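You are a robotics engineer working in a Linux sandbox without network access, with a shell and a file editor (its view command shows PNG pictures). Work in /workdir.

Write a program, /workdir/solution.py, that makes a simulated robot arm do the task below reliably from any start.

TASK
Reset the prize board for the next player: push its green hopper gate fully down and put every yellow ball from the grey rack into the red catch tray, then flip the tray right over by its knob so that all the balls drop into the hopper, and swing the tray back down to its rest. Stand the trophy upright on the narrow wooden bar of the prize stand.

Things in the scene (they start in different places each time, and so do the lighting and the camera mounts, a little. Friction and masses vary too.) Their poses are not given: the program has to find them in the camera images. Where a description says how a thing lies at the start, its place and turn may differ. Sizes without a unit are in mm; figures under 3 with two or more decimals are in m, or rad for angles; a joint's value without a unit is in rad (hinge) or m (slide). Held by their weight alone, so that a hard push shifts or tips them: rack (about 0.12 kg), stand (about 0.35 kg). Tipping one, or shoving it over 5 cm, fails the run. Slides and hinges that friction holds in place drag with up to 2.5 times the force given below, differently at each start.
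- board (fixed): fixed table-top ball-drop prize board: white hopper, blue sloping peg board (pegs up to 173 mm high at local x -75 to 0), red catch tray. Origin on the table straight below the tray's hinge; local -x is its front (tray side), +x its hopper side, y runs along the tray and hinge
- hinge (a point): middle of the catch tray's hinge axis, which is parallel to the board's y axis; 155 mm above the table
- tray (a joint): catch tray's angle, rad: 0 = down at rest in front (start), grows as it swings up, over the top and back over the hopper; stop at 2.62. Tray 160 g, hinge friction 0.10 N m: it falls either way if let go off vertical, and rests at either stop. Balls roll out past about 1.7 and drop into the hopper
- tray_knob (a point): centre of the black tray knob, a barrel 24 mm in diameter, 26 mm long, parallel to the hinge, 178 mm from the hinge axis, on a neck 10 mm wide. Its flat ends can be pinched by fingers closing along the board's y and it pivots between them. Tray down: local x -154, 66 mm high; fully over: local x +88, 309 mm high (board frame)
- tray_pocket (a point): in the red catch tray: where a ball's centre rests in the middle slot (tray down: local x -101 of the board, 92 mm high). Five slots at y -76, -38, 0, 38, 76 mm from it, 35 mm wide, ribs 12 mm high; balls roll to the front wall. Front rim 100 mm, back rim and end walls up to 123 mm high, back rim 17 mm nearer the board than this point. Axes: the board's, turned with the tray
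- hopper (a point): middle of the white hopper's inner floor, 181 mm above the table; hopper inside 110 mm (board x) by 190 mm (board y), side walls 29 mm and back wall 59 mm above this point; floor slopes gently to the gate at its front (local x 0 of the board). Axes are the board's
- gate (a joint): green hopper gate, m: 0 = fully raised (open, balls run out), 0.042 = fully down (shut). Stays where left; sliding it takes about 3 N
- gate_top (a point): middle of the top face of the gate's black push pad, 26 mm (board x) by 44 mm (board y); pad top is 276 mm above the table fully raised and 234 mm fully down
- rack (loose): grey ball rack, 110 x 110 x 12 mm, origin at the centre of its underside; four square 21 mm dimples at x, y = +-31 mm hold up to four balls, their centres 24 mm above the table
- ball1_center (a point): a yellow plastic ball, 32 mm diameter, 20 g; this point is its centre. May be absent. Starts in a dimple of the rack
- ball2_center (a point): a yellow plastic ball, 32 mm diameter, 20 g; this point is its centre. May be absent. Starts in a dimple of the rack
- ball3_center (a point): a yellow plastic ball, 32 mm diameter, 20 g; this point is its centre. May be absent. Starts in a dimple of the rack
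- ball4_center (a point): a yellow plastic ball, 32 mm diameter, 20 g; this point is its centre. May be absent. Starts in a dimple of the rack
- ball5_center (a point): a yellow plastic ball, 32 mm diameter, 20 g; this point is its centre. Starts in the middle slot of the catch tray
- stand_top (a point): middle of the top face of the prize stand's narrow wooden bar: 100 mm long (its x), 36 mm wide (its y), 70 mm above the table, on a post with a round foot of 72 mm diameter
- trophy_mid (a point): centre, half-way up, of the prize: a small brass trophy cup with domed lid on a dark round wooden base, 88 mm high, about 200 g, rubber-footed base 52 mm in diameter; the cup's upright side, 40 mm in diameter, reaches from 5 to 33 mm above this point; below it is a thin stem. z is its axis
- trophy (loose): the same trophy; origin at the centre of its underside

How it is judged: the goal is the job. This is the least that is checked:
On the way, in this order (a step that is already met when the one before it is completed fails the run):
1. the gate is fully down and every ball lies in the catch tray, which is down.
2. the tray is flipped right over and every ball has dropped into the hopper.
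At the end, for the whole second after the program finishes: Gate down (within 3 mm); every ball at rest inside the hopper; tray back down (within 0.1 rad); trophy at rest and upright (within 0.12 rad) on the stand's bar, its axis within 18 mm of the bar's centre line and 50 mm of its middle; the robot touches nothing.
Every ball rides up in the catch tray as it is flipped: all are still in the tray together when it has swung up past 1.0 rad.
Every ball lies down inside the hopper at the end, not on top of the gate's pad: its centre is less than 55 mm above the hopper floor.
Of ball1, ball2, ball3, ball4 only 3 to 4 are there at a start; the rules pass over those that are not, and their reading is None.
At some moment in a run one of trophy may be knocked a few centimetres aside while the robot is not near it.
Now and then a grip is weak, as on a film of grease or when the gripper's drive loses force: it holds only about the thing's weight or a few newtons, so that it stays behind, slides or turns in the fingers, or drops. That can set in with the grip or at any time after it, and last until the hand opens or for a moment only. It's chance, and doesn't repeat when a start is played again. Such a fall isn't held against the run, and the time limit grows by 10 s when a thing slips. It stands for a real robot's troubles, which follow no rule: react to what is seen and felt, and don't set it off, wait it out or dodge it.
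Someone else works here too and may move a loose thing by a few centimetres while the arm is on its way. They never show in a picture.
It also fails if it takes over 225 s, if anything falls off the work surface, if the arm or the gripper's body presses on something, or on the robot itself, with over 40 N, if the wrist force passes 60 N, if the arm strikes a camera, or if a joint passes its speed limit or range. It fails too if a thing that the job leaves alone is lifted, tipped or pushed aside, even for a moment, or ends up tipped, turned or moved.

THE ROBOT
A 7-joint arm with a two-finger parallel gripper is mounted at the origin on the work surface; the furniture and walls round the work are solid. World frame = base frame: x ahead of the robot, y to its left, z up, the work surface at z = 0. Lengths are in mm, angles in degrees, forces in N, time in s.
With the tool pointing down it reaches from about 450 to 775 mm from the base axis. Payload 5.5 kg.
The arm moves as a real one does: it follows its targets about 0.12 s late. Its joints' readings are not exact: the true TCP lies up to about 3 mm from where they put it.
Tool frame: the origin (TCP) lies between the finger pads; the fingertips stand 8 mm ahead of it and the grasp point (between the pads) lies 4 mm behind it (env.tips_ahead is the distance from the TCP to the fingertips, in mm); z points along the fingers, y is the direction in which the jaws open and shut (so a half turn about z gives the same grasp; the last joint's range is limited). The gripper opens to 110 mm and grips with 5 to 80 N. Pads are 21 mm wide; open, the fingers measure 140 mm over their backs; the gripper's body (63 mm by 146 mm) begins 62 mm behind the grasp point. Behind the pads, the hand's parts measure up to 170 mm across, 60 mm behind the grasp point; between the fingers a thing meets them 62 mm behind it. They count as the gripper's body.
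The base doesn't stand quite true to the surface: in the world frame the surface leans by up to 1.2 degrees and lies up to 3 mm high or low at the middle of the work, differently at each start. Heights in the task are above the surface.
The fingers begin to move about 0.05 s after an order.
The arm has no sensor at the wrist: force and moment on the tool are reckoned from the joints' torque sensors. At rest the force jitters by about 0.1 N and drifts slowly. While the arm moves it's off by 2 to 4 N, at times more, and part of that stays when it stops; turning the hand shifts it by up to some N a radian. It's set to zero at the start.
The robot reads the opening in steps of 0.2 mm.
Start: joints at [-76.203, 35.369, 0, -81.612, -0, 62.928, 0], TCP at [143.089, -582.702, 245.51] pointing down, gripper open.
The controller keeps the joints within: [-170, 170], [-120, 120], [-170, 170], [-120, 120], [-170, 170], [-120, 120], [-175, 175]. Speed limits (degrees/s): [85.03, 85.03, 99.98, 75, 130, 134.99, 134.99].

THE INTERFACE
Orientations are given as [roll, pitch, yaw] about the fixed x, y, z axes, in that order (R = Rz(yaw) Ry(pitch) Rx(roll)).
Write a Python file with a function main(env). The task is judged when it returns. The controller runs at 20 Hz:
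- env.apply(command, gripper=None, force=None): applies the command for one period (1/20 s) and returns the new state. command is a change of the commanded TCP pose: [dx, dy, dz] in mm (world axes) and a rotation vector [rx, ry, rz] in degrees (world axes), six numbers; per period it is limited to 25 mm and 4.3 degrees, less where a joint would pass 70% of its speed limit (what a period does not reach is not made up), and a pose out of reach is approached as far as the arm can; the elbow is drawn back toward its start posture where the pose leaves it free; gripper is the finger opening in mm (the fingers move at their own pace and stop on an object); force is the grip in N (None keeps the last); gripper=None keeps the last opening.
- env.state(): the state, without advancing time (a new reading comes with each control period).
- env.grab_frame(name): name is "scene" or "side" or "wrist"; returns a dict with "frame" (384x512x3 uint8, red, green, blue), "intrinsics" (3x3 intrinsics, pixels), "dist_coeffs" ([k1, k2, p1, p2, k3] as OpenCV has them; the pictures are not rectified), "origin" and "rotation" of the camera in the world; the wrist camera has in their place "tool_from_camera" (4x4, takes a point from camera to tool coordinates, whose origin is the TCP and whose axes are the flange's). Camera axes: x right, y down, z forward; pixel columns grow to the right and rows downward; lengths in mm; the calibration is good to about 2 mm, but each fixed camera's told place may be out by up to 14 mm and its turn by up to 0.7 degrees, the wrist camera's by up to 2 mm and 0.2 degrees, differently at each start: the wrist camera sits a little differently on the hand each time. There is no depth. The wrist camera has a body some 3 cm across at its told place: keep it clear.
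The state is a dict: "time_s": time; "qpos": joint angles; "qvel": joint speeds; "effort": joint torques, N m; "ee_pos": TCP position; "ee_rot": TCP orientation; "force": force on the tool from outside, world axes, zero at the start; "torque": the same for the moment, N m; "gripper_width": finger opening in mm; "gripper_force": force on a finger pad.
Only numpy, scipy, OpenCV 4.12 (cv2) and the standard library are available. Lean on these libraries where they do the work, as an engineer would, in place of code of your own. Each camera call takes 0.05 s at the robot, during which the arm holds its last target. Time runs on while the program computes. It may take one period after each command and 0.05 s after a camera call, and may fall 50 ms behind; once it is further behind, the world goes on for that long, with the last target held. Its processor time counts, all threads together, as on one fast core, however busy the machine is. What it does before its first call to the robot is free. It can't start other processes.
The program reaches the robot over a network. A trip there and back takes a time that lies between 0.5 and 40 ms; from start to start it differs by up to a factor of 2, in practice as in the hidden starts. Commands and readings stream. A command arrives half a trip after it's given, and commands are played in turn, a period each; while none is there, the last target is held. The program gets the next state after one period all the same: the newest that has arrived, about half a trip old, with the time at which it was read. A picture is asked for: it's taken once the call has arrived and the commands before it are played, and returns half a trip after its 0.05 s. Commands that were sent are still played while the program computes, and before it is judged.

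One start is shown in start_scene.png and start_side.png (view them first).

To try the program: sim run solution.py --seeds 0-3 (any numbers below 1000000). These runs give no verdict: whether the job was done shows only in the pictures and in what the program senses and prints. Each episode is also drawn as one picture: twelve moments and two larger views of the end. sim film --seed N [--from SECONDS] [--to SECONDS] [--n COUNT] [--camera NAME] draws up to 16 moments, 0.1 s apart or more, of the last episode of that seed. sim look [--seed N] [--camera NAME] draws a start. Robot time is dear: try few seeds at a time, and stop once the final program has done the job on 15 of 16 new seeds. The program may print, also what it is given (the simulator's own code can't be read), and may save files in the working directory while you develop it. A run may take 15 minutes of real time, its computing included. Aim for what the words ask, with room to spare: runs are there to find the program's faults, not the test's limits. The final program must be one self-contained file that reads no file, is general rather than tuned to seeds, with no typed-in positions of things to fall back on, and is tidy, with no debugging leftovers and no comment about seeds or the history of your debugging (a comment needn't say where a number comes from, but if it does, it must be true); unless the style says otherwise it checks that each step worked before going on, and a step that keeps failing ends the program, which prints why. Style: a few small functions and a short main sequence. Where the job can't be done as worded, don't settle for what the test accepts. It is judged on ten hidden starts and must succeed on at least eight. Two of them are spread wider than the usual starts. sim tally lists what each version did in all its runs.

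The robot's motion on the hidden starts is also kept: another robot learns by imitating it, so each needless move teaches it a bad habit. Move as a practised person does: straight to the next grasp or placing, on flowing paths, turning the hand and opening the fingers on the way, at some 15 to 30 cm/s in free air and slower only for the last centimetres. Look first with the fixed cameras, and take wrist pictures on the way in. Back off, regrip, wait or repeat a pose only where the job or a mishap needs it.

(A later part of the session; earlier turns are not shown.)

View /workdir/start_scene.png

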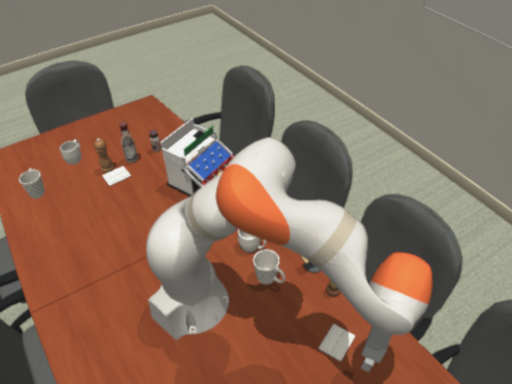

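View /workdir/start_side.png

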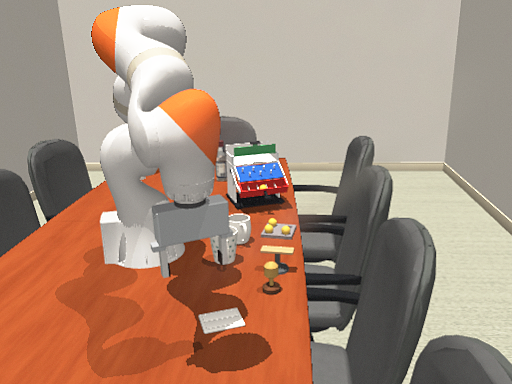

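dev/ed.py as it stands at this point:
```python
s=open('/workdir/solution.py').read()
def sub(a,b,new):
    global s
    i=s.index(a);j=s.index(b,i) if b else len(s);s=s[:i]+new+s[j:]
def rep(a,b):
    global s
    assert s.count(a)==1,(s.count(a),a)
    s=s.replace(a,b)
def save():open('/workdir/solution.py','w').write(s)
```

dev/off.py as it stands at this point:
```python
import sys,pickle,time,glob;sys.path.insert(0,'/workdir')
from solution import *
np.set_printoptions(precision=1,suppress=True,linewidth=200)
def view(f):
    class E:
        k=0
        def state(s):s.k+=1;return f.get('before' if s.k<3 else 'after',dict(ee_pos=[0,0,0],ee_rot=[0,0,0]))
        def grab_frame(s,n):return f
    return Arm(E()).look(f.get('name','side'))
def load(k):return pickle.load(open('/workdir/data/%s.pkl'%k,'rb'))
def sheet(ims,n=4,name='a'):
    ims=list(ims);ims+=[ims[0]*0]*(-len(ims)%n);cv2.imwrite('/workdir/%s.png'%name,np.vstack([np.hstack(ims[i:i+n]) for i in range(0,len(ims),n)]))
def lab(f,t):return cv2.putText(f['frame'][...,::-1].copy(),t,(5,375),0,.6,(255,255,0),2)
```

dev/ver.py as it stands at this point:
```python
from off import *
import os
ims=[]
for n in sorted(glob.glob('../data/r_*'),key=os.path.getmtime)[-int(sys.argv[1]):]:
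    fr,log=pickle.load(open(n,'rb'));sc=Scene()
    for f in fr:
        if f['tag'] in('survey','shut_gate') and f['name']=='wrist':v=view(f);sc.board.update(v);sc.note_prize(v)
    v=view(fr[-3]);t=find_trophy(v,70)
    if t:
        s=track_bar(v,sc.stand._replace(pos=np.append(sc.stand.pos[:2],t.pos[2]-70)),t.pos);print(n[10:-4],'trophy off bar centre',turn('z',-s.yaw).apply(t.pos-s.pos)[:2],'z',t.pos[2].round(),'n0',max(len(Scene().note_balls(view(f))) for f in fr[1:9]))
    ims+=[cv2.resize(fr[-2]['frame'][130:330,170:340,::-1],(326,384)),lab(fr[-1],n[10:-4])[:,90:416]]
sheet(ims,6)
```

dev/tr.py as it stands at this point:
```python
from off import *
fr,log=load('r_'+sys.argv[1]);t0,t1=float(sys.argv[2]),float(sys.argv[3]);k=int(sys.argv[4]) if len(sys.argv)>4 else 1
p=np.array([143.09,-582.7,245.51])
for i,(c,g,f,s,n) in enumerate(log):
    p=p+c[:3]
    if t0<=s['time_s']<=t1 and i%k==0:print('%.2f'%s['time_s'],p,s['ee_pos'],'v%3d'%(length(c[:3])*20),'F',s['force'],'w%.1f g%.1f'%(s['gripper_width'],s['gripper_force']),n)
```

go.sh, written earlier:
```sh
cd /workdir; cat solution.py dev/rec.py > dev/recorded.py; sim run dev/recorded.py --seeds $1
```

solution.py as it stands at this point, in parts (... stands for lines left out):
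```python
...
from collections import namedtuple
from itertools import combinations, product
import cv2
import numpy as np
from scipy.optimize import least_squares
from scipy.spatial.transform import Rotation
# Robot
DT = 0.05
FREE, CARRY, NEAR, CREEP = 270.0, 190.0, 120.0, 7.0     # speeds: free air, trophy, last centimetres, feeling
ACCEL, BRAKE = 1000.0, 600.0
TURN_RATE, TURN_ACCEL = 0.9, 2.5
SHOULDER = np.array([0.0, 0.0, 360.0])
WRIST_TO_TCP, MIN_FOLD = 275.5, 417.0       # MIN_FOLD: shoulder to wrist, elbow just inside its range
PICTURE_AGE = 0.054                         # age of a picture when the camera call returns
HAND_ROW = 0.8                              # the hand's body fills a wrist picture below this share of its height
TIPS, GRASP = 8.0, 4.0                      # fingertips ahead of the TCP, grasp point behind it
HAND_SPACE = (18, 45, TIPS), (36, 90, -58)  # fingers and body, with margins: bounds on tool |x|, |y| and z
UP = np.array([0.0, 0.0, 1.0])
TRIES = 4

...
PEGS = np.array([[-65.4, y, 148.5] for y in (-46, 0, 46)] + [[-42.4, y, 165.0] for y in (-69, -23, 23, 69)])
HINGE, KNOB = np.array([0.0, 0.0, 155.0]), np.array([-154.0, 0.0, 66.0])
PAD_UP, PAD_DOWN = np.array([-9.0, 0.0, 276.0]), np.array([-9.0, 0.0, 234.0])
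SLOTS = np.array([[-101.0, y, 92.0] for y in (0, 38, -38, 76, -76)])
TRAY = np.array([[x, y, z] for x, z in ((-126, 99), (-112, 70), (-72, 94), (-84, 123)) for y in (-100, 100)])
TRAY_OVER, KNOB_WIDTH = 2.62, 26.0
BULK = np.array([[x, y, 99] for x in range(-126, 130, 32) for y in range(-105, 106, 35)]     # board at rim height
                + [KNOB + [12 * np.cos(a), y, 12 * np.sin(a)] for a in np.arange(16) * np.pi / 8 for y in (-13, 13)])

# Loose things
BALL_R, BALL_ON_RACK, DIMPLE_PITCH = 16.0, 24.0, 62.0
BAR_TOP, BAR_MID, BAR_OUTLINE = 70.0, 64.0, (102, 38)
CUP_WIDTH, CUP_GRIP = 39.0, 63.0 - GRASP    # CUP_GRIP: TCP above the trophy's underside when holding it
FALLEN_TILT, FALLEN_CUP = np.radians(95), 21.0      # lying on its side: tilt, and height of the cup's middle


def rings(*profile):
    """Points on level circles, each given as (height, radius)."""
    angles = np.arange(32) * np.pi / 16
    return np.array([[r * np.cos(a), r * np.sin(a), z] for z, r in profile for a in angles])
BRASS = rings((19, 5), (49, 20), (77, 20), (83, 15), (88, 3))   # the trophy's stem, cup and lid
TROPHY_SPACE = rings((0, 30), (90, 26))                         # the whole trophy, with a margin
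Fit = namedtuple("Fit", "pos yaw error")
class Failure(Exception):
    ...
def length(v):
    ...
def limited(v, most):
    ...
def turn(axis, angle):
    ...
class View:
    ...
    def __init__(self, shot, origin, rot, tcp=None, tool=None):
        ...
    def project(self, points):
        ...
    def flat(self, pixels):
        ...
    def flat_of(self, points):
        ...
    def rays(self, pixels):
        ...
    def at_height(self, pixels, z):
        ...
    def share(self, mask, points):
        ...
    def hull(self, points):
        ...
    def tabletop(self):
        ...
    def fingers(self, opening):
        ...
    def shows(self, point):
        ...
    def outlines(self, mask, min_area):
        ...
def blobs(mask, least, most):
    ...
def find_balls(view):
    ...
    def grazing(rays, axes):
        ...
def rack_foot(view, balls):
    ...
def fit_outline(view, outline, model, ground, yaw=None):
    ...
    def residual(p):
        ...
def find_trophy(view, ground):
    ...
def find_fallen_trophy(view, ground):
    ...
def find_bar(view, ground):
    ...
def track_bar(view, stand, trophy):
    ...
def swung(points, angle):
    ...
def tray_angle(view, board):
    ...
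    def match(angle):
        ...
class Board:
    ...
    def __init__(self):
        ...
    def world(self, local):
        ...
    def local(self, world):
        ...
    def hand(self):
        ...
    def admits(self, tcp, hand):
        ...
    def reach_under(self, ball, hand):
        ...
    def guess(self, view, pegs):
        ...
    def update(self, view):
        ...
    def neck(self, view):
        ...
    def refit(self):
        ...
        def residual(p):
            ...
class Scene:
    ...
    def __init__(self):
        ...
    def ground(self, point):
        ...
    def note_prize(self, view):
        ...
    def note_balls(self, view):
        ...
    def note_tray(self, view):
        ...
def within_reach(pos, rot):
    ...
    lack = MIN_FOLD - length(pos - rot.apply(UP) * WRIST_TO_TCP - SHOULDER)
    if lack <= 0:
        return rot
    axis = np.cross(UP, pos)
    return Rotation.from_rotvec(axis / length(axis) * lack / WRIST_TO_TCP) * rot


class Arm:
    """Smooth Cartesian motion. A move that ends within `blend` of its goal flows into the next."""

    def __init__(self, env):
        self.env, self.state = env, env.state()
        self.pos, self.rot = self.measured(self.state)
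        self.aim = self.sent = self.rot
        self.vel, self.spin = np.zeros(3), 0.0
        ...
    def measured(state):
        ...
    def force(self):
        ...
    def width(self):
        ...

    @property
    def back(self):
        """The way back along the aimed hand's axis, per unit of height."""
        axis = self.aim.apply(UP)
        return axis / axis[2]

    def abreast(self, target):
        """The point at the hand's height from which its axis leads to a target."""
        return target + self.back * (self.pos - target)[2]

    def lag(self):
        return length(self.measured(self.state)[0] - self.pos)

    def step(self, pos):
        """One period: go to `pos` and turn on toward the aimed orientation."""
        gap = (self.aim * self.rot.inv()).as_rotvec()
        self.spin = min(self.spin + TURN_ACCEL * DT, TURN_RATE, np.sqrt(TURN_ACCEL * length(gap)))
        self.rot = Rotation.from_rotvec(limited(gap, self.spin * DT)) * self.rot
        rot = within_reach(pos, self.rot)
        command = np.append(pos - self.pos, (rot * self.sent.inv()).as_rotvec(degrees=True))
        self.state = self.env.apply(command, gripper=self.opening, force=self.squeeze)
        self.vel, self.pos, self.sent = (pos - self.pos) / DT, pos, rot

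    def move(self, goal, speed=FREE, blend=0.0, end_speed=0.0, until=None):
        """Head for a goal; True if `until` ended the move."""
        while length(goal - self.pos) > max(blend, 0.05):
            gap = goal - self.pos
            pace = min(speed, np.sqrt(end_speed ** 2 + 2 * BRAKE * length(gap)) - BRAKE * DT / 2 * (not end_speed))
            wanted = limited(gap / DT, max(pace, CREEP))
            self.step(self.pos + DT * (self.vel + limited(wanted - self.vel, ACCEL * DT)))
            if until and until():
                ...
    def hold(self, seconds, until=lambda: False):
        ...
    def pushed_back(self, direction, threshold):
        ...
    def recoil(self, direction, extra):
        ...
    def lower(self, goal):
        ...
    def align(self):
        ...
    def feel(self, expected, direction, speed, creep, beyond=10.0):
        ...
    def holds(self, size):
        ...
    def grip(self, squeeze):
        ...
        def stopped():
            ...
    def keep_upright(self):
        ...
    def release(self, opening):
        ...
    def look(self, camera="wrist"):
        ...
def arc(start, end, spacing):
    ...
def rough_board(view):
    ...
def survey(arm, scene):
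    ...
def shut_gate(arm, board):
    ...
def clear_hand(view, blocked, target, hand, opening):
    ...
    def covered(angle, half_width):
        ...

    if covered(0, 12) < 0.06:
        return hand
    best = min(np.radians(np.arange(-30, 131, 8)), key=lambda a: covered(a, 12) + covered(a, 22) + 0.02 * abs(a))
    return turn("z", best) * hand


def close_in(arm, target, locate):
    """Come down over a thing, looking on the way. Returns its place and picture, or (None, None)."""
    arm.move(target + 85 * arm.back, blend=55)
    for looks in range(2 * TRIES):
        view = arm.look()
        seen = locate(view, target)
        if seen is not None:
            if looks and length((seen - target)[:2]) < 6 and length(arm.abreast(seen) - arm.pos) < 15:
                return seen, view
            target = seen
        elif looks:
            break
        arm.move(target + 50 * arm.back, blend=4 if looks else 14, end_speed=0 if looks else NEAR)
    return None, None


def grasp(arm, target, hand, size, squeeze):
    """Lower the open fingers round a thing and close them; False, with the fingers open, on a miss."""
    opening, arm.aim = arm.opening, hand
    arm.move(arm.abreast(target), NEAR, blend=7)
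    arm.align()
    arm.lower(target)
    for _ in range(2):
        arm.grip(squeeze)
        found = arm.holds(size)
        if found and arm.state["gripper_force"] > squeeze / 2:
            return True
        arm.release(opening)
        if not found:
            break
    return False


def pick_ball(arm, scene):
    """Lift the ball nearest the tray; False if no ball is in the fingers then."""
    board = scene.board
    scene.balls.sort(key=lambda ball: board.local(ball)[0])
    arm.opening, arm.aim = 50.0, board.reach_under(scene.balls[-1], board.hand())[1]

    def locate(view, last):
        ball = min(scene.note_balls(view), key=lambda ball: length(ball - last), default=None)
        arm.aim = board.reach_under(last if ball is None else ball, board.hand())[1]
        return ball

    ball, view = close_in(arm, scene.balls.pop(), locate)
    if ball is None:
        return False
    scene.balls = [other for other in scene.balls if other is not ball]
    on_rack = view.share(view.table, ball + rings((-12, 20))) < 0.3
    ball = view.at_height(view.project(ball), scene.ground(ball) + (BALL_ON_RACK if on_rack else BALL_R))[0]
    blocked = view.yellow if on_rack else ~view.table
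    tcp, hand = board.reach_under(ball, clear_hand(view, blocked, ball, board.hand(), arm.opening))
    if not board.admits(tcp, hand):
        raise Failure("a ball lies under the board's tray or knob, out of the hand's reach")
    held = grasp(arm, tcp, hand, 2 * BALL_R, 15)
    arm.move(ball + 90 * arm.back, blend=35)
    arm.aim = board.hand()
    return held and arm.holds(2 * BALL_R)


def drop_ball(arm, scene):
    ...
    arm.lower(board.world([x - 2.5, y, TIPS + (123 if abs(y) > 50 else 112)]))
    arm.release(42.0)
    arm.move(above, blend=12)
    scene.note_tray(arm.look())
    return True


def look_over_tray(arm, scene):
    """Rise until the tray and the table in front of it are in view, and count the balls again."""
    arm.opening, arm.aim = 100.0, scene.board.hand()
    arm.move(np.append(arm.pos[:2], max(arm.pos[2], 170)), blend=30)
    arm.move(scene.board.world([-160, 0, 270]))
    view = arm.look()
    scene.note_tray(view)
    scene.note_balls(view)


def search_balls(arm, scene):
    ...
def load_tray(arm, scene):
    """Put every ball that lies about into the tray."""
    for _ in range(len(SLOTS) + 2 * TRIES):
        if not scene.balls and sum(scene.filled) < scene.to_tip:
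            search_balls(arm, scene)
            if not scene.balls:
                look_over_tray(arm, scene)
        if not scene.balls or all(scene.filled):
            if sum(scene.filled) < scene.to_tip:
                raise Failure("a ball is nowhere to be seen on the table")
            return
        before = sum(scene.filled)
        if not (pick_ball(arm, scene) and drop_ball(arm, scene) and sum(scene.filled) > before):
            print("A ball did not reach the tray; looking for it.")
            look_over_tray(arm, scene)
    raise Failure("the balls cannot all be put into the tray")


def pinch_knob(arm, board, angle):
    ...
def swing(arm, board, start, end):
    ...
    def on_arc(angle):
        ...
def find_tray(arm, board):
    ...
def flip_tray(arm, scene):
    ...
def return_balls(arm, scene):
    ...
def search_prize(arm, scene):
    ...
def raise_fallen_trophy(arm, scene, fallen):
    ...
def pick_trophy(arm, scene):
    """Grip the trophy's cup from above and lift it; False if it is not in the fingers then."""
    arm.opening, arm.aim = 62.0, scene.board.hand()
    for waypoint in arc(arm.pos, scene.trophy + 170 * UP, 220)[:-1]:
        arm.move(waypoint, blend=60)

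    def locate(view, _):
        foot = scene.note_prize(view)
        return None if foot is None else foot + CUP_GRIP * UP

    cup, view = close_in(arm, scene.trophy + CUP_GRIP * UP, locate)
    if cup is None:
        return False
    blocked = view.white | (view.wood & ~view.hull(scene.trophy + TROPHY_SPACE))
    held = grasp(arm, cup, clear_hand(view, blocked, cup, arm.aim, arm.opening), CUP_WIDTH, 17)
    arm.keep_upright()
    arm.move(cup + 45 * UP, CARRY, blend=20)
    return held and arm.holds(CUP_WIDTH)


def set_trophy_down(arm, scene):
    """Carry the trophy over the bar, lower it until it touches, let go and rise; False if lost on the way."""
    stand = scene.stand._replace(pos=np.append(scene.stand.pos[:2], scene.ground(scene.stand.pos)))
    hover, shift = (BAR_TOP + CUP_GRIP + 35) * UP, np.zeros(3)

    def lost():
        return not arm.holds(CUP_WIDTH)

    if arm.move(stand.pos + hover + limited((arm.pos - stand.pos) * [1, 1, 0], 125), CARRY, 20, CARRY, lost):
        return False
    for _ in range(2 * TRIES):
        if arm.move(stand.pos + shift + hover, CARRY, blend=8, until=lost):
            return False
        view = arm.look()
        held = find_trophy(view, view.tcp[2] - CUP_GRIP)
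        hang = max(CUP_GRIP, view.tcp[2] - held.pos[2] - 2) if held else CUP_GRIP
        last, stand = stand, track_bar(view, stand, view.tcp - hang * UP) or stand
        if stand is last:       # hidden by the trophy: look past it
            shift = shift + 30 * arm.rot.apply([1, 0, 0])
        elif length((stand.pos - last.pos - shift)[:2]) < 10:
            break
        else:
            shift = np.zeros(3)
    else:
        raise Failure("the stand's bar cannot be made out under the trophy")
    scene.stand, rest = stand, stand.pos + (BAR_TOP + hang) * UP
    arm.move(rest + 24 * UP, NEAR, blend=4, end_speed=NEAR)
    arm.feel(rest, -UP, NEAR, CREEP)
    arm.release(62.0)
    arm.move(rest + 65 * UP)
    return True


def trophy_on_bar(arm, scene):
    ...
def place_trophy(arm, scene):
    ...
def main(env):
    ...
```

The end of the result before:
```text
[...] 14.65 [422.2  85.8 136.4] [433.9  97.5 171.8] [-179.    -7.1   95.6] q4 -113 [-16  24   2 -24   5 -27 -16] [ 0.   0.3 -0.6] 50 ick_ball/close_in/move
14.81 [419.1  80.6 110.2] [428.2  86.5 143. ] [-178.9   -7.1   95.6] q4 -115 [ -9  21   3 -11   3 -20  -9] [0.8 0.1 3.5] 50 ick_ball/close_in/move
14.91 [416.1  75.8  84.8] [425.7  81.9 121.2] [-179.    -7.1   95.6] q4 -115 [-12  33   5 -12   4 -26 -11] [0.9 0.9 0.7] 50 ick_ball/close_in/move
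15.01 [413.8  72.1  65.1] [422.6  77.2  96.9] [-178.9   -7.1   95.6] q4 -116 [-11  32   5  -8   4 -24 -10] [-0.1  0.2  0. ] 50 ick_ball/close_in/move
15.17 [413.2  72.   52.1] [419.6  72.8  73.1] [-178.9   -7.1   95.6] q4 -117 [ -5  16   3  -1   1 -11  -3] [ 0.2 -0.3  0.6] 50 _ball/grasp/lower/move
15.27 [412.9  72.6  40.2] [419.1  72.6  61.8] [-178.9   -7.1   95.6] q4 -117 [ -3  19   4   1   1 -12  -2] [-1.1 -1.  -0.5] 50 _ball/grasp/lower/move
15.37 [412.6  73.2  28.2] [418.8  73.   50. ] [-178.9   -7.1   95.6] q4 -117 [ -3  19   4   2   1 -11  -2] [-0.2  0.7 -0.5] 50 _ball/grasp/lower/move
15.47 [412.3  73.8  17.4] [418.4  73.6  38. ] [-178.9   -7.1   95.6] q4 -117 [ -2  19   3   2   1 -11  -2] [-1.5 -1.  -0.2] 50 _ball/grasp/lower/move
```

```bash
cd /workdir/dev && python3 - <<'E'
from ed import *
rep('''PICTURE_AGE = 0.054''','''JOINT_AXES = np.array([[0, 0, 1], [0, 1, 0], [0, 0, 1], [0, -1, 0], [0, 0, 1], [0, 1, 0], [0, 0, 1]])
LINKS = 360.0, 0.0, 420.0, 0.0, 400.0, 0.0, WRIST_TO_TCP        # from each joint on to the next
JOINT_SPEEDS = 0.6 * np.radians([85, 85, 100, 75, 130, 135, 135])   # below the controller's cap of 70%
PICTURE_AGE = 0.054''')
rep('''class Arm:
''','''def joint_load(qpos, twist):
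    """The fastest joint's share of its allowed speed when the TCP makes a small move in one period."""
    rot, points, axes = Rotation.identity(), [np.zeros(3)], []
    for angle, axis, link in zip(np.radians(qpos), JOINT_AXES, LINKS):
        rot = rot * Rotation.from_rotvec(angle * axis)
        axes.append(rot.apply(axis))
        points.append(points[-1] + rot.apply(link * UP))
    jacobian = np.hstack([np.cross(axes, points[-1] - points[:-1]), axes]).T
    return np.max(np.abs(np.linalg.pinv(jacobian) @ twist) / (JOINT_SPEEDS * DT))


class Arm:
''')
sub('    def step(self, pos):','    def move(','''    def step(self, pos):
        """One period: go to `pos` and turn on toward the aimed orientation, as far as the joints' speeds allow."""
        gap = (self.aim * self.rot.inv()).as_rotvec()
        self.spin = min(self.spin + TURN_ACCEL * DT, TURN_RATE, np.sqrt(TURN_ACCEL * length(gap)))
        shift, twist = pos - self.pos, limited(gap, self.spin * DT)
        whole = within_reach(pos, Rotation.from_rotvec(twist) * self.rot) * self.sent.inv()
        share = 1 / max(1.0, joint_load(self.state["qpos"], np.append(shift, whole.as_rotvec())))
        self.pos, self.rot = self.pos + share * shift, Rotation.from_rotvec(share * twist) * self.rot
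        self.vel, last, self.sent = share * shift / DT, self.sent, within_reach(self.pos, self.rot)
        command = np.append(share * shift, (self.sent * last.inv()).as_rotvec(degrees=True))
        self.state = self.env.apply(command, gripper=self.opening, force=self.squeeze)

''')
save()
E
python3 - <<'E'
from off import *
L=np.array([85.03, 85.03, 99.98, 75, 130, 134.99, 134.99])
for k in ('110219','115722','131790','120307'):
    fr,log=load('r_'+k);t0=time.time()
    P=np.array([.6*joint_load(log[i-1][3]['qpos'],np.r_[log[i][0][:3],np.radians(log[i][0][3:])]) for i in range(1,len(log))]);dt=(time.time()-t0)/len(log)
    A=np.array([np.max(abs(np.array(l[3]['qvel']))/L) for l in log[1:]])
    print(k,'ms',round(dt*1e3,2),'max',P.max().round(2),A.max().round(2),'over',[(round(log[i+1][3]['time_s'],1),log[i+1][4].split('/')[-2]) for i in np.where(P>.6)[0]][::2])
    print('  ',' '.join('%d/%d'%(100*P[i],100*A[i+2]) for i in range(len(P)-3) if A[i+2]>.42)[:900])
fr,log=load('r_110219')
sheet([cv2.resize(lab(f,'%.1f %s'%(f['after']['time_s'],f['tag'])),(400,300)) for f in fr if f['tag'] in('drop_ball','look_over_tray')],4)
E
```

View /workdir/a.png

```text
110219 ms 0.32 max 1.22 0.7 over [(7.4, 'close_in'), (7.5, 'close_in'), (7.6, 'close_in'), (7.7, 'close_in'), (7.8, 'close_in'), (7.9, 'close_in'), (8.0, 'close_in'), (10.3, 'lower'), (11.8, 'drop_ball'), (11.9, 'drop_ball'), (12.0, 'drop_ball'), (12.1, 'drop_ball'), (12.2, 'drop_ball'), (17.4, 'drop_ball'), (17.5, 'drop_ball'), (19.3, 'close_in')]
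   41/48 50/59 60/64 67/67 71/68 75/69 79/69 83/69 86/69 88/69 89/69 85/69 81/68 75/65 69/59 62/54 56/48 42/47 52/59 65/65 73/68 78/69 83/69 86/69 86/69 82/69 77/69 70/66 63/59 54/51 44/44 64/55 67/59 66/58 61/53 53/44 46/52
115722 ms 0.33 max 0.61 0.56 over [(9.8, 'drop_ball')]
   46/43 49/45 51/44 39/42 44/46 45/47 48/47 46/46 42/44 49/49 61/55 60/56 57/53 53/48 46/42
Traceback (most recent call last):
  File "<stdin>", line 7, in <module>
IndexError: list index out of range
```

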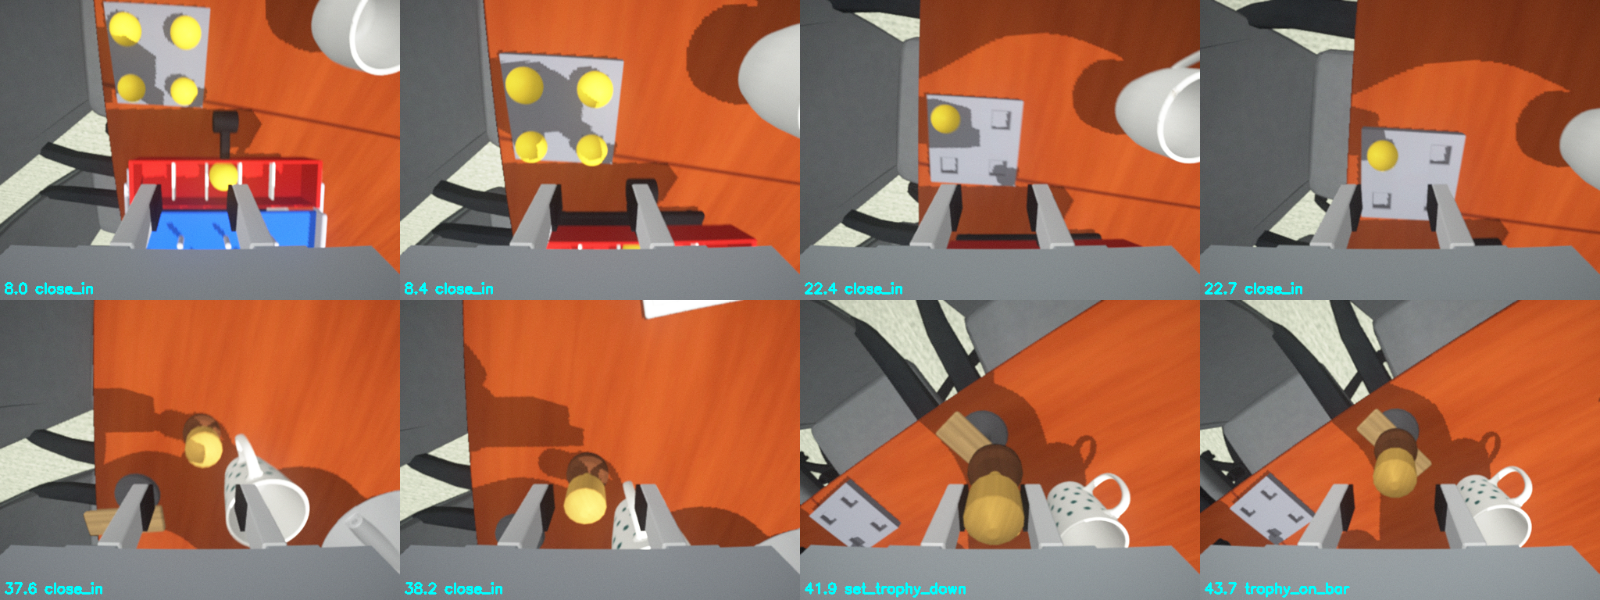

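```bash
cd /workdir/dev && python3 - <<'E'
from off import *
L=np.array([85.03, 85.03, 99.98, 75, 130, 134.99, 134.99])
for k in ('131790','120307'):
    fr,log=load('r_'+k)
    P=np.array([.6*joint_load(log[i-1][3]['qpos'],np.r_[log[i][0][:3],np.radians(log[i][0][3:])]) for i in range(1,len(log))])
    A=np.array([np.max(abs(np.array(l[3]['qvel']))/L) for l in log[1:]])
    print(k,'max',P.max().round(2),A.max().round(2),'over',[(round(log[i+1][3]['time_s'],1),log[i+1][4][-25:]) for i in np.where(P>.6)[0]])
    print('  ',' '.join('%d/%d'%(100*P[i],100*A[i+2]) for i in range(len(P)-3) if A[i+2]>.45)[:900])
fr,log=load('r_110219')
sheet([cv2.resize(lab(f,'%.1f %s'%(f['after']['time_s'],f['tag'])),(400,300)) for f in fr if f['tag'] in('drop_ball','look_over_tray')],4)
E
```

View /workdir/a.png

```text
131790 max 0.72 0.69 over [(43.1, 'move'), (43.1, 'move'), (43.2, 'move'), (43.2, 'move'), (43.3, 'move'), (43.3, 'move'), (43.4, 'move'), (43.4, 'move')]
   42/45 42/45 43/46 43/46 43/47 43/47 43/47 43/45 51/45 51/46 52/47 52/47 52/47 51/47 51/47 50/47 50/46 49/45 48/45 45/47 49/51 53/56 57/59 61/63 65/66 68/68 71/68 69/68 67/66 65/63 61/59 56/54 51/49 45/47 46/47 47/47 48/47 48/48 49/46 47/45
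120307 max 0.54 0.48 over []
   42/45 50/47 45/46 41/45 42/45 42/46 43/46 43/47 43/47 43/47 43/46 53/46 53/47 53/48 53/48 53/48 52/48 52/47 51/47 50/46 50/45 49/45 38/45 35/46 35/45
```

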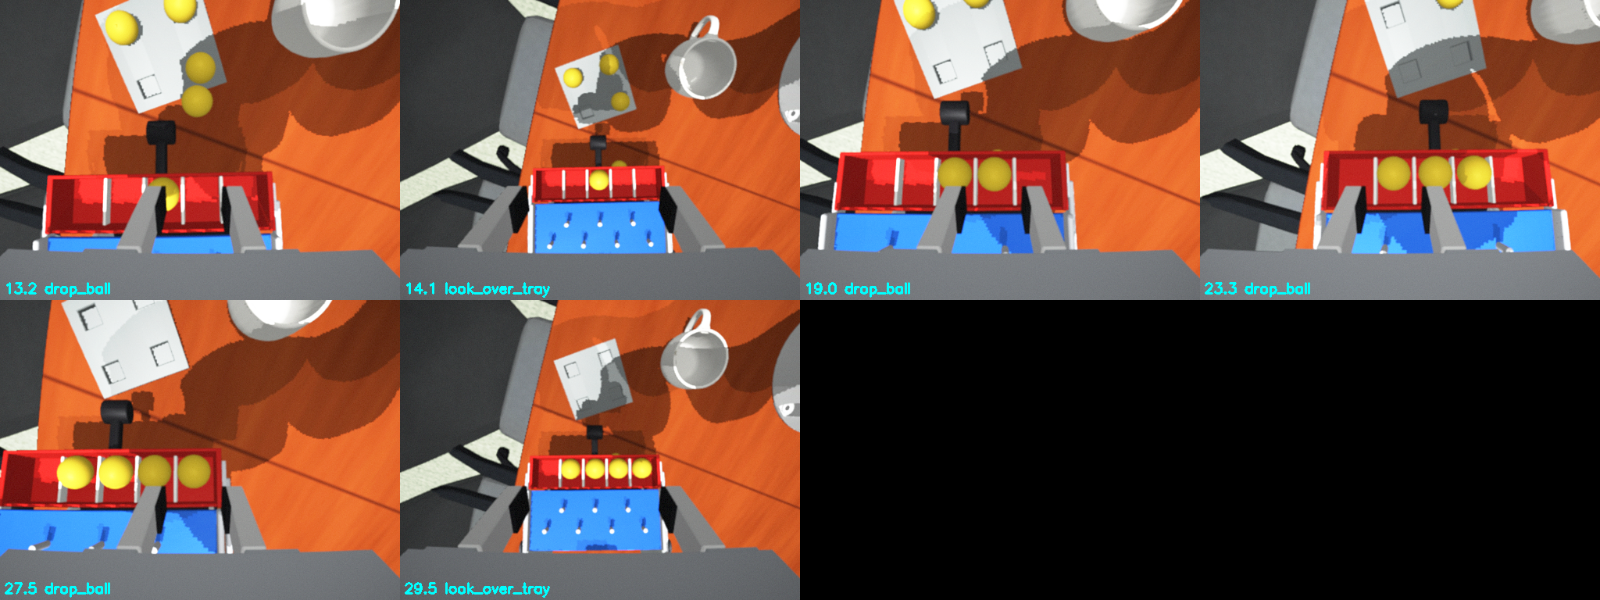

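```bash
cd /workdir; t(){ cat solution.py dev/rec.py > dev/recorded.py; printf 'POST=False\ndef flip_tray(a,s):raise Failure("test ends, filled %%s"%%s.filled)\n%s\n' "$2" >> dev/recorded.py; sim run dev/recorded.py --seeds $1; }; t 337 "BULK=BULK-[30,0,0]"; sim tally | tail -2; cd dev;  python3 - <<'E'
from off import *
fr,log=load('r_110219');p=np.array([143.09,-582.7,245.51])
for i,l in enumerate(log):
    p=p+l[0][:3];s=l[3]
    if 8.2<s['time_s']<13.2 and i%2==0:print('%.2f'%s['time_s'],p,s['ee_pos'],s['ee_rot'],s['force'],round(s['gripper_width']),l[4][-22:])
E
```

```text
seed 337: ran (26.6 s)
  peaks (forces smoothed over 0.04 s; joint_speed as a share of its limit): {'wrist_N': 17.32, 'joint_speed': 0.69}
  printed:
    Stopped: test ends, filled [np.True_, np.True_, np.True_, np.True_, np.True_]
    rec 110219 ended at 25.2417 max|F| (22, 'shut_gate/feel/recoil') max q7 125.0 min q4 -119.0
seed 337 drawn, picture: /workdir/pics/film_61_337.png
1 run
version 22, dev/recorded.py: 1 runs, on seeds 337; peak wrist force 17 N, highest fall 18 mm, largest shift of a thing to be left alone 1 mm
The program as it stands hasn't run.
8.29 [458.3 126.3 166.3] [453.7 150.4 183.7] [166.2 -31.  120.7] [0.1 0.7 0.2] 50 ick_ball/close_in/move
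8.39 [462.5 104.7 150.6] [458.  129.3 168.5] [164.5 -33.  123. ] [-0.1 -0.3 -0.3] 50 ick_ball/close_in/move
8.55 [466.3  85.4 133.6] [463.8  99.  146.5] [162.6 -34.8 125.3] [ 0.5 -2.4 -1.4] 50 ick_ball/close_in/move
8.65 [468.7  74.6 111.8] [466.3  87.3 134.5] [163.  -35.4 124.4] [0.6 0.5 0.8] 50 ick_ball/close_in/move
8.75 [469.3  73.3  88.6] [468.6  77.  114.5] [164.9 -36.3 121.1] [ 2.3 -0.3  0.1] 50 ick_ball/close_in/move
8.92 [468.8  78.6  71.8] [468.9  75.3  83.4] [169.5 -37.9 113.6] [-1.1  0.  -1.8] 50 y/pick_ball/grasp/move
9.02 [468.4  83.7  64.9] [468.8  78.2  73.6] [171.8 -37.6 110.1] [ 0.1 -0.2 -2.5] 50 y/pick_ball/grasp/move
9.12 [468.4  86.   67.5] [468.4  82.8  66.9] [174.5 -36.9 105.8] [ 0.9 -0.2 -2.5] 50 y/pick_ball/grasp/move
9.22 [468.7  84.4  75.8] [468.2  85.2  68.3] [176.9 -36.  102.1] [ 0.3  0.8 -1.3] 50 y/pick_ball/grasp/move
9.32 [468.5  85.9  76.6] [468.6  84.8  74.2] [178.5 -35.3  99.3] [-0.5 -0.1  0.2] 50 _ball/grasp/lower/move
9.42 [467.8  91.6  68.7] [468.7  86.2  75.5] [179.6 -34.7  97.5] [-0.2 -0.1  0.5] 50 _ball/grasp/lower/move
9.52 [467.   98.2  58.7] [468.1  91.   69.4] [-179.9  -34.5   96.7] [-0.3  0.7  0.1] 50 _ball/grasp/lower/move
9.62 [466.2 104.8  48.7] [467.2  97.3  60. ] [-179.8  -34.4   96.5] [-0.2  0.7  1.1] 50 _ball/grasp/lower/move
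9.72 [465.4 111.3  38.6] [466.4 103.8  50.1] [-179.8  -34.4   96.5] [-0.5  0.1 -1. ] 50 _ball/grasp/lower/move
9.82 [464.7 116.8  30.4] [465.6 110.3  40.2] [-179.8  -34.4   96.5] [-0.3 -1.6 -0.5] 50 _ball/grasp/lower/move
9.92 [464.5 118.9  27.2] [464.8 115.7  32.2] [-179.8  -34.4   96.5] [-0.4  1.  -1.1] 50 _ball/grasp/lower/move
10.02 [464.5 118.9  27.1] [464.4 118.2  28.2] [-179.7  -34.4   96.5] [-0.5  0.3 -1.1] 50 _ball/grasp/lower/hold
10.12 [464.5 118.9  27.1] [464.4 118.9  27.3] [-179.8  -34.4   96.5] [-1.1 -0.1 -0.5] 50 k_ball/grasp/grip/hold
10.22 [464.5 118.9  27.1] [464.5 118.9  27.2] [-179.8  -34.4   96.5] [-1.  -0.4 -0.7] 31 k_ball/grasp/grip/hold
10.32 [464.7 117.5  29.1] [464.5 118.9  27.2] [-179.8  -34.4   96.5] [-0.6  0.3 -1.3] 31 ad_tray/pick_ball/move
10.42 [465.5 110.1  39.2] [464.6 117.2  29.7] [-179.7  -34.4   96.5] [-0.6  1.3 -2. ] 31 ad_tray/pick_ball/move
10.52 [467.1  96.9  57.4] [465.3 110.6  38.8] [-179.7  -34.5   96.5] [-1.7  1.7 -4.6] 31 ad_tray/pick_ball/move
10.62 [468.9  82.1  77.8] [467.   98.5  55.4] [-179.7  -34.5   96.5] [-1.   1.4 -2.7] 31 ad_tray/pick_ball/move
10.72 [469.5  72.1  94.3] [468.9  84.5  74.5] [-179.8  -34.4   96.5] [-0.   0.2 -2.8] 31 ad_tray/drop_ball/move
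10.82 [466.4  71.4 109.1] [469.3  74.4  91.4] [-179.8  -34.    96.5] [-0.  -1.3 -0.5] 31 ad_tray/drop_ball/move
10.92 [460.   79.7 121.5] [466.7  72.3 106.4] [-179.8  -32.3   96.4] [ 0.4 -2.6 -1.5] 31 ad_tray/drop_ball/move
11.02 [450.6  96.6 130.6] [460.7  79.4 119.1] [-179.7  -29.2   96.4] [-1.3 -3.3 -0.9] 31 ad_tray/drop_ball/move
11.12 [441.1 115.7 136. ] [452.   94.6 128.4] [-179.6  -25.1   96.5] [-1.1 -1.9 -0.4] 31 ad_tray/drop_ball/move
11.22 [433.  131.9 140.6] [442.8 112.4 134.6] [-179.6  -21.    96.5] [-0.5  0.  -1.1] 31 ad_tray/drop_ball/move
11.32 [426.3 145.4 144.3] [434.5 128.7 139.3] [-179.6  -17.2   96.6] [-0.4 -0.  -0.5] 31 ad_tray/drop_ball/move
11.42 [420.1 158.  147.9] [427.5 142.7 143.3] [-179.7  -13.7   96.6] [-0.1  0.1 -0.5] 31 ad_tray/drop_ball/move
11.52 [413.6 171.1 151.5] [421.1 155.7 147. ] [-179.7  -10.6   96.6] [ 0.8 -0.3 -1. ] 31 ad_tray/drop_ball/move
11.62 [406.6 185.1 155.4] [414.6 168.8 150.7] [-179.7   -7.7   96.6] [-0.3 -1.  -0.5] 31 ad_tray/drop_ball/move
11.72 [400.7 197.  157.1] [407.8 182.5 154.5] [-179.7   -4.9   96.6] [-0.4 -0.2  1. ] 31 y/drop_ball/lower/move
11.82 [397.5 203.3 151. ] [402.1 194.4 155.8] [-179.7   -2.5   96.7] [-0.8 -1.   0.8] 31 y/drop_ball/lower/move
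11.92 [397.  204.2 139.4] [398.7 201.3 150.8] [-179.8   -0.8   96.7] [0.4 1.  1.1] 31 y/drop_ball/lower/move
12.02 [396.7 204.6 127.4] [397.5 203.5 140.7] [-179.8    0.2   96.7] [-0.4  1.2  0.4] 31 y/drop_ball/lower/move
12.12 [396.5 204.9 118.8] [397.  204.1 129.3] [-179.8    0.4   96.6] [ 0.3 -0.7 -0.7] 31 y/drop_ball/lower/move
12.22 [396.4 205.  116.1] [396.7 204.3 120.6] [-179.8    0.4   96.6] [-0.4 -0.5 -1. ] 31 y/drop_ball/lower/move
12.32 [396.4 205.  116.1] [396.6 204.3 116.8] [-179.8    0.5   96.6] [-0.1 -0.4 -0.2] 31 y/drop_ball/lower/hold
12.42 [396.4 205.  116.1] [396.6 204.4 116.1] [-179.8    0.4   96.6] [ 0.4 -0.2  0.1] 31 drop_ball/release/hold
12.52 [396.4 205.  118.6] [396.7 204.4 116. ] [-179.8    0.5   96.6] [ 0.3 -0.1 -0.4] 40 ad_tray/drop_ball/move
12.62 [396.4 205.1 131.1] [396.5 204.4 119. ] [-179.8    0.5   96.6] [ 0.4 -1.1 -1.4] 42 ad_tray/drop_ball/move
12.72 [396.5 205.3 147.1] [396.6 204.5 129.9] [-179.8    0.5   96.6] [-0.6 -0.2 -2.5] 42 ad_tray/drop_ball/move
12.88 [396.7 203.5 156.9] [397.  204.8 149.9] [-179.8    0.4   96.6] [ 0.4 -0.1 -0.1] 42 ick_ball/close_in/move
12.98 [397.7 194.3 160.1] [397.  202.7 155.5] [-179.8   -0.    96.7] [ 0.   2.5 -0.3] 49 ick_ball/close_in/move
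13.08 [399.4 178.2 156.1] [398.  194.5 158.7] [-179.8   -1.5   96.7] [-0.9  2.2  1.6] 50 ick_ball/close_in/move
13.18 [401.7 156.  144.7] [399.7 179.3 155.5] [-179.8   -3.2   96.7] [-0.3  0.5  1.6] 50 ick_ball/close_in/move
```

```bash
cd /workdir/dev && python3 - <<'E'
from ed import *
sub('    def abreast','    def lag','''    def off_axis(self, target):
        """The level move after which the aimed hand's axis leads to a target."""
        return target + self.back * (self.pos - target)[2] - self.pos

''')
rep('length(arm.abreast(seen) - arm.pos) < 15','length(arm.off_axis(seen)) < 15')
rep('''    arm.move(arm.abreast(target), NEAR, blend=7)
''','''    while length(arm.off_axis(target)) > 7:
        arm.step(arm.pos + limited(arm.off_axis(target), NEAR * DT / 2))
''')
rep('def close_in(arm, target, locate):','def close_in(arm, target, hover, locate):')
rep('target + 85 * arm.back','target + (hover + 35) * arm.back')
rep('target + 50 * arm.back','target + hover * arm.back')
rep('close_in(arm, scene.balls.pop(), locate)','close_in(arm, scene.balls.pop(), 50, locate)')
rep('close_in(arm, scene.trophy + CUP_GRIP * UP, locate)','close_in(arm, scene.trophy + CUP_GRIP * UP, 62, locate)')
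rep('''    arm.move(cup + 45 * UP, CARRY, blend=20)
''','''    arm.move(cup + CARRY_HEIGHT * UP, CARRY, blend=40, until=lambda: not arm.holds(CUP_WIDTH))
''')
rep('(BAR_TOP + CUP_GRIP + 35) * UP','(CARRY_HEIGHT + CUP_GRIP) * UP')
rep('''FALLEN_TILT,''' + ''' FALLEN_CUP = ''','''CARRY_HEIGHT = 114.0                        # of the trophy's underside: over the bar and the mugs
FALLEN_TILT, FALLEN_CUP = ''')
save()
E
cd ..; awk 'length>118{print FNR}' solution.py; sh dev/go.sh 104; sh dev/go.sh 203; sim tally | tail -2; cd dev; python3 ver.py 2; python3 tr.py 131790 34.6 41 2
```

View /workdir/a.png

```text
seed 104: ran (47.05 s, 0.12 s of it while the program computed)
  peaks (forces smoothed over 0.04 s; joint_speed as a share of its limit): {'wrist_N': 27.79, 'joint_speed': 0.61}; upsets: ['trophy knocked at 23.9 s']
  printed:
    Done.
    rec 131790 ended at 41.4167 max|F| (31, 'return_balls/flip_tray/swing/feel/recoil') max q7 149.0 min q4 -119.0
seed 104 drawn, picture: /workdir/pics/film_62_104.png
1 run
seed 203: ran (45.54 s, 0.06 s of it while the program computed)
  peaks (forces smoothed over 0.04 s; joint_speed as a share of its limit): {'wrist_N': 27.18, 'joint_speed': 0.59}; upsets: ['trophy knocked at 20.5 s', 'trophy was moved 23 mm at 34.0 s']
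  printed:
    Done.
    rec 115722 ended at 40.4417 max|F| (31, 'place_trophy/set_trophy_down/feel/recoil') max q7 141.0 min q4 -119.0
seed 203 drawn, picture: /workdir/pics/film_63_203.png
1 run
version 23, dev/recorded.py: 2 runs, on seeds 104,203; peak wrist force 28 N, highest fall 47 mm, largest shift of a thing to be left alone 4 mm
The program as it stands hasn't run.
131790 trophy off bar centre [-3.6 -2.4] z 68.0 n0 3
115722 trophy off bar centre [ 0.4 -1. ] z 73.0 n0 4
34.62 [ 329.7 -277.6  161. ] [ 345.5 -251.4  163. ] v261 F [-0.3 -0.6 -0.1] w62.0 g0.0 place_trophy/pick_trophy/close_in/move
34.79 [ 313.4 -293.8  156.8] [ 328.8 -278.4  160.6] v228 F [3.  1.5 0.7] w62.0 g0.0 place_trophy/pick_trophy/close_in/move
34.89 [ 293.9 -301.   149.5] [ 315.2 -291.3  157. ] v223 F [ 2.6 -1.8  1. ] w62.0 g0.0 place_trophy/pick_trophy/close_in/move
34.99 [ 272.4 -298.8  139.7] [ 296.5 -299.2  150.2] v245 F [ 0.3 -2.2  0.9] w62.0 g0.0 place_trophy/pick_trophy/close_in/move
35.09 [ 251.8 -289.   129. ] [ 275.2 -298.   140.7] v241 F [-1.  -1.4  0.3] w62.0 g0.0 place_trophy/pick_trophy/close_in/move
35.19 [ 236.3 -280.8  120.7] [ 255.2 -290.4  130.5] v177 F [-0.7  0.6 -0.2] w62.0 g0.0 place_trophy/pick_trophy/close_in/move
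35.36 [ 236.3 -280.8  120.7] [ 237.7 -281.6  121.4] v  0 F [-0.6  1.3 -0.6] w62.0 g0.0 place_trophy/pick_trophy/grasp/align/hold
35.46 [ 236.3 -280.8  120.7] [ 236.6 -281.   120.8] v  0 F [-0.   0.5 -0.1] w62.0 g0.0 place_trophy/pick_trophy/grasp/align/hold
35.56 [ 236.3 -280.8  120.7] [ 236.4 -280.9  120.7] v  0 F [ 0.6 -0.1 -0.1] w62.0 g0.0 place_trophy/pick_trophy/grasp/align/hold
35.66 [ 236.3 -280.8  120.7] [ 236.3 -280.8  120.7] v  0 F [-0.8 -0.7 -1.1] w62.0 g0.0 place_trophy/pick_trophy/grasp/align/hold
35.76 [ 236.3 -280.8  120.7] [ 236.3 -280.8  120.7] v  0 F [ 0.4 -0.4 -1.7] w62.0 g0.0 place_trophy/pick_trophy/grasp/align/hold
35.86 [ 236.3 -280.8  120.7] [ 236.3 -280.8  120.7] v  0 F [ 0.4 -0.1 -0.3] w62.0 g0.0 place_trophy/pick_trophy/grasp/align/hold
35.96 [ 236.3 -280.8  120.7] [ 236.3 -280.8  120.7] v  0 F [ 0.1 -0.2 -0.6] w62.0 g0.0 place_trophy/pick_trophy/grasp/align/hold
36.06 [ 236.3 -280.8  120.7] [ 236.3 -280.8  120.7] v  0 F [1.2 0.5 1.1] w62.0 g0.0 place_trophy/pick_trophy/grasp/align/hold
36.16 [ 236.3 -280.8  120.7] [ 236.3 -280.8  120.7] v  0 F [-0.2  0.8  0.2] w62.0 g0.0 place_trophy/pick_trophy/grasp/align/hold
36.26 [ 236.3 -280.8  120.7] [ 236.3 -280.8  120.7] v  0 F [ 0.5 -0.2 -0.1] w62.0 g0.0 place_trophy/pick_trophy/grasp/align/hold
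36.36 [ 236.3 -280.8  120.7] [ 236.3 -280.8  120.7] v  0 F [ 1.2  1.1 -0.5] w62.0 g0.0 place_trophy/pick_trophy/grasp/align/hold
36.46 [ 236.3 -280.8  120.7] [ 236.3 -280.8  120.7] v  0 F [1.  0.8 0.3] w62.0 g0.0 place_trophy/pick_trophy/grasp/align/hold
36.56 [ 236.1 -280.7  118.2] [ 236.3 -280.9  120.7] v 50 F [1.7 1.  1.5] w62.0 g0.0 place_trophy/pick_trophy/grasp/lower/move
36.66 [ 235.4 -280.2  107.3] [ 236.1 -280.8  117.6] v120 F [0.1 1.9 2.5] w62.0 g0.0 place_trophy/pick_trophy/grasp/lower/move
36.76 [ 234.5 -279.6   95.3] [ 235.5 -280.4  108.5] v120 F [ 0.9 -0.4  0.5] w62.0 g0.0 place_trophy/pick_trophy/grasp/lower/move
36.86 [ 233.6 -279.    83.4] [ 234.7 -279.8   97. ] v120 F [0.2 0.3 0.1] w62.0 g0.0 place_trophy/pick_trophy/grasp/lower/move
36.96 [ 232.8 -278.4   71.4] [ 233.8 -279.1   85.1] v120 F [-0.5  1.6  0.9] w62.0 g0.0 place_trophy/pick_trophy/grasp/lower/move
37.06 [ 232.  -277.8   60.9] [ 233.  -278.5   73.2] v 90 F [0.1 1.7 0.2] w62.0 g0.0 place_trophy/pick_trophy/grasp/lower/move
37.16 [ 231.7 -277.6   56.3] [ 232.2 -277.9   63. ] v 30 F [-0.4  2.1 -1.7] w62.0 g0.0 place_trophy/pick_trophy/grasp/lower/move
37.26 [ 231.7 -277.6   56.1] [ 231.7 -277.6   57.7] v  0 F [ 0.8  0.8 -1.7] w62.0 g0.0 place_trophy/pick_trophy/grasp/lower/hold
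37.36 [ 231.7 -277.6   56.1] [ 231.7 -277.6   56.4] v  0 F [ 0.3  1.2 -0.6] w62.0 g0.0 place_trophy/pick_trophy/grasp/grip/hold
37.46 [ 231.7 -277.6   56.1] [ 231.7 -277.6   56.2] v  0 F [-4.5 -2.9  2.4] w39.9 g18.1 place_trophy/pick_trophy/grasp/grip/hold
37.56 [ 231.7 -277.6   58.6] [ 231.6 -277.6   56.1] v 50 F [-0.1  1.1 -4. ] w39.7 g17.0 place_trophy/pick_trophy/move
37.66 [ 231.7 -277.6   71.1] [ 231.5 -277.5   59.2] v150 F [-0.2 -0.3 -7.1] w39.7 g17.0 place_trophy/pick_trophy/move
37.76 [ 231.7 -277.6   90.1] [ 231.5 -277.5   70.4] v190 F [ 0.1  0.5 -4.4] w39.7 g17.0 place_trophy/pick_trophy/move
37.86 [ 231.7 -277.6  109.1] [ 231.8 -277.6   87.6] v190 F [-1.   0.1 -3.3] w39.7 g17.0 place_trophy/pick_trophy/move
37.96 [ 231.7 -277.6  128.1] [ 231.8 -277.7  106.3] v190 F [ 1.4  1.1 -3.2] w39.7 g17.0 place_trophy/pick_trophy/move
38.06 [ 233.7 -276.8  145.8] [ 231.8 -277.7  125.3] v170 F [-0.1  1.  -3.1] w39.7 g17.0 place_trophy/set_trophy_down/move
38.16 [ 243.2 -272.7  157.9] [ 234.2 -276.7  142.6] v162 F [-2.7  0.2 -1.4] w39.7 g17.0 place_trophy/set_trophy_down/move
38.26 [ 259.1 -266.   163.6] [ 242.8 -273.2  155.2] v190 F [-3.3 -0.2 -1.9] w39.7 g17.0 place_trophy/set_trophy_down/move
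38.36 [ 276.2 -258.8  167.8] [ 257.2 -267.1  162.3] v189 F [-0.3 -0.5 -2.8] w39.7 g17.0 place_trophy/set_trophy_down/move
38.46 [ 293.7 -251.4  168.2] [ 273.9 -260.1  166.5] v189 F [-0.3  1.2 -1.7] w39.7 g17.0 place_trophy/set_trophy_down/move
38.56 [ 311.2 -244.   168.6] [ 291.2 -252.7  167.9] v189 F [-1.3  0.9 -1.4] w39.7 g17.0 place_trophy/set_trophy_down/move
38.66 [ 328.7 -236.6  169. ] [ 308.6 -245.3  168.5] v189 F [-2.   1.4 -2.5] w39.7 g17.0 place_trophy/set_trophy_down/move
38.76 [ 346.2 -229.2  169.4] [ 326.1 -237.9  168.9] v189 F [-0.2  1.5 -2.7] w39.7 g17.0 place_trophy/set_trophy_down/move
38.86 [ 363.7 -221.8  169.8] [ 343.6 -230.5  169.3] v189 F [-1.4  0.3 -2.9] w39.7 g17.0 place_trophy/set_trophy_down/move
38.96 [ 380.9 -214.5  170.2] [ 361.1 -223.1  169.7] v183 F [-1.7  1.2 -2.8] w39.7 g17.0 place_trophy/set_trophy_down/move
39.06 [ 393.6 -209.2  170.4] [ 377.9 -216.   170. ] v123 F [-0.4  3.3 -2.9] w39.7 g17.0 place_trophy/set_trophy_down/move
39.22 [ 400.9 -205.9  168.5] [ 395.4 -208.4  170.4] v 77 F [ 0.4  1.6 -1.6] w39.7 g17.0 place_trophy/set_trophy_down/move
39.32 [ 401.8 -205.   159.3] [ 399.9 -206.4  168. ] v107 F [ 0.8  1.9 -0.3] w39.7 g17.0 place_trophy/set_trophy_down/move
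39.42 [ 400.1 -205.3  147.5] [ 401.2 -205.3  160.1] v120 F [ 0.1  2.  -0.5] w39.7 g17.0 place_trophy/set_trophy_down/feel/move
39.52 [ 399.7 -205.3  137.2] [ 400.3 -205.3  149.1] v 85 F [ 0.5  0.9 -2.7] w39.7 g17.0 place_trophy/set_trophy_down/feel/move
39.62 [ 399.6 -205.4  134.6] [ 399.7 -205.3  139.6] v 16 F [ 0.4  3.1 -4.1] w39.7 g17.0 place_trophy/set_trophy_down/feel/move
39.72 [ 399.6 -205.3  132.9] [ 399.5 -205.3  135.3] v 16 F [-1.1  2.5 -2.8] w39.7 g17.0 place_trophy/set_trophy_down/feel/move
39.82 [ 399.6 -205.3  131.8] [ 399.5 -205.3  133.3] v 11 F [-1.2  2.3 -3.2] w39.7 g17.0 place_trophy/set_trophy_down/feel/move
39.92 [ 399.6 -205.3  130.7] [ 399.5 -205.3  132. ] v 11 F [-0.7  1.4 -2.9] w39.7 g17.0 place_trophy/set_trophy_down/feel/move
40.02 [ 399.6 -205.3  129.8] [ 399.5 -205.3  130.8] v  6 F [-0.6  1.5 -2.6] w39.7 g17.0 place_trophy/set_trophy_down/feel/move
40.12 [ 399.6 -205.3  129.1] [ 399.5 -205.3  129.9] v  6 F [-0.8 -0.1 -2.8] w39.7 g17.0 place_trophy/set_trophy_down/feel/move
40.22 [ 399.6 -205.3  128.4] [ 399.5 -205.3  129.1] v  6 F [-1.3  0.4 -2.4] w39.7 g17.0 place_trophy/set_trophy_down/feel/move
40.32 [ 399.6 -205.3  127.7] [ 399.5 -205.3  128.4] v  7 F [-0.9  1.1 -2.2] w39.7 g17.0 place_trophy/set_trophy_down/feel/move
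40.42 [ 399.6 -205.3  127. ] [ 399.5 -205.3  127.7] v  7 F [-1.4  0.5 -1.8] w39.7 g17.0 place_trophy/set_trophy_down/feel/move
40.52 [ 399.6 -205.3  126.3] [ 399.5 -205.3  127. ] v  7 F [-1.4  0.  -1.9] w39.7 g17.0 place_trophy/set_trophy_down/feel/move
40.62 [ 399.6 -205.3  125.6] [ 399.5 -205.3  126.3] v  7 F [-0.9  0.2 -1.7] w39.7 g17.0 place_trophy/set_trophy_down/feel/move
40.72 [ 399.6 -205.3  126.4] [ 399.6 -205.4  125.8] v 24 F [-2.6 -2.2 10.9] w39.7 g16.7 place_trophy/set_trophy_down/feel/recoil
40.82 [ 399.6 -205.3  126.4] [ 399.6 -205.4  126.2] v  0 F [-0.9  0.8  0.7] w46.5 g0.0 place_trophy/set_trophy_down/release/hold
40.92 [ 399.6 -205.3  133.9] [ 399.5 -205.3  127.1] v100 F [-0.6  1.1 -0.5] w60.0 g0.0 place_trophy/set_trophy_down/move
```

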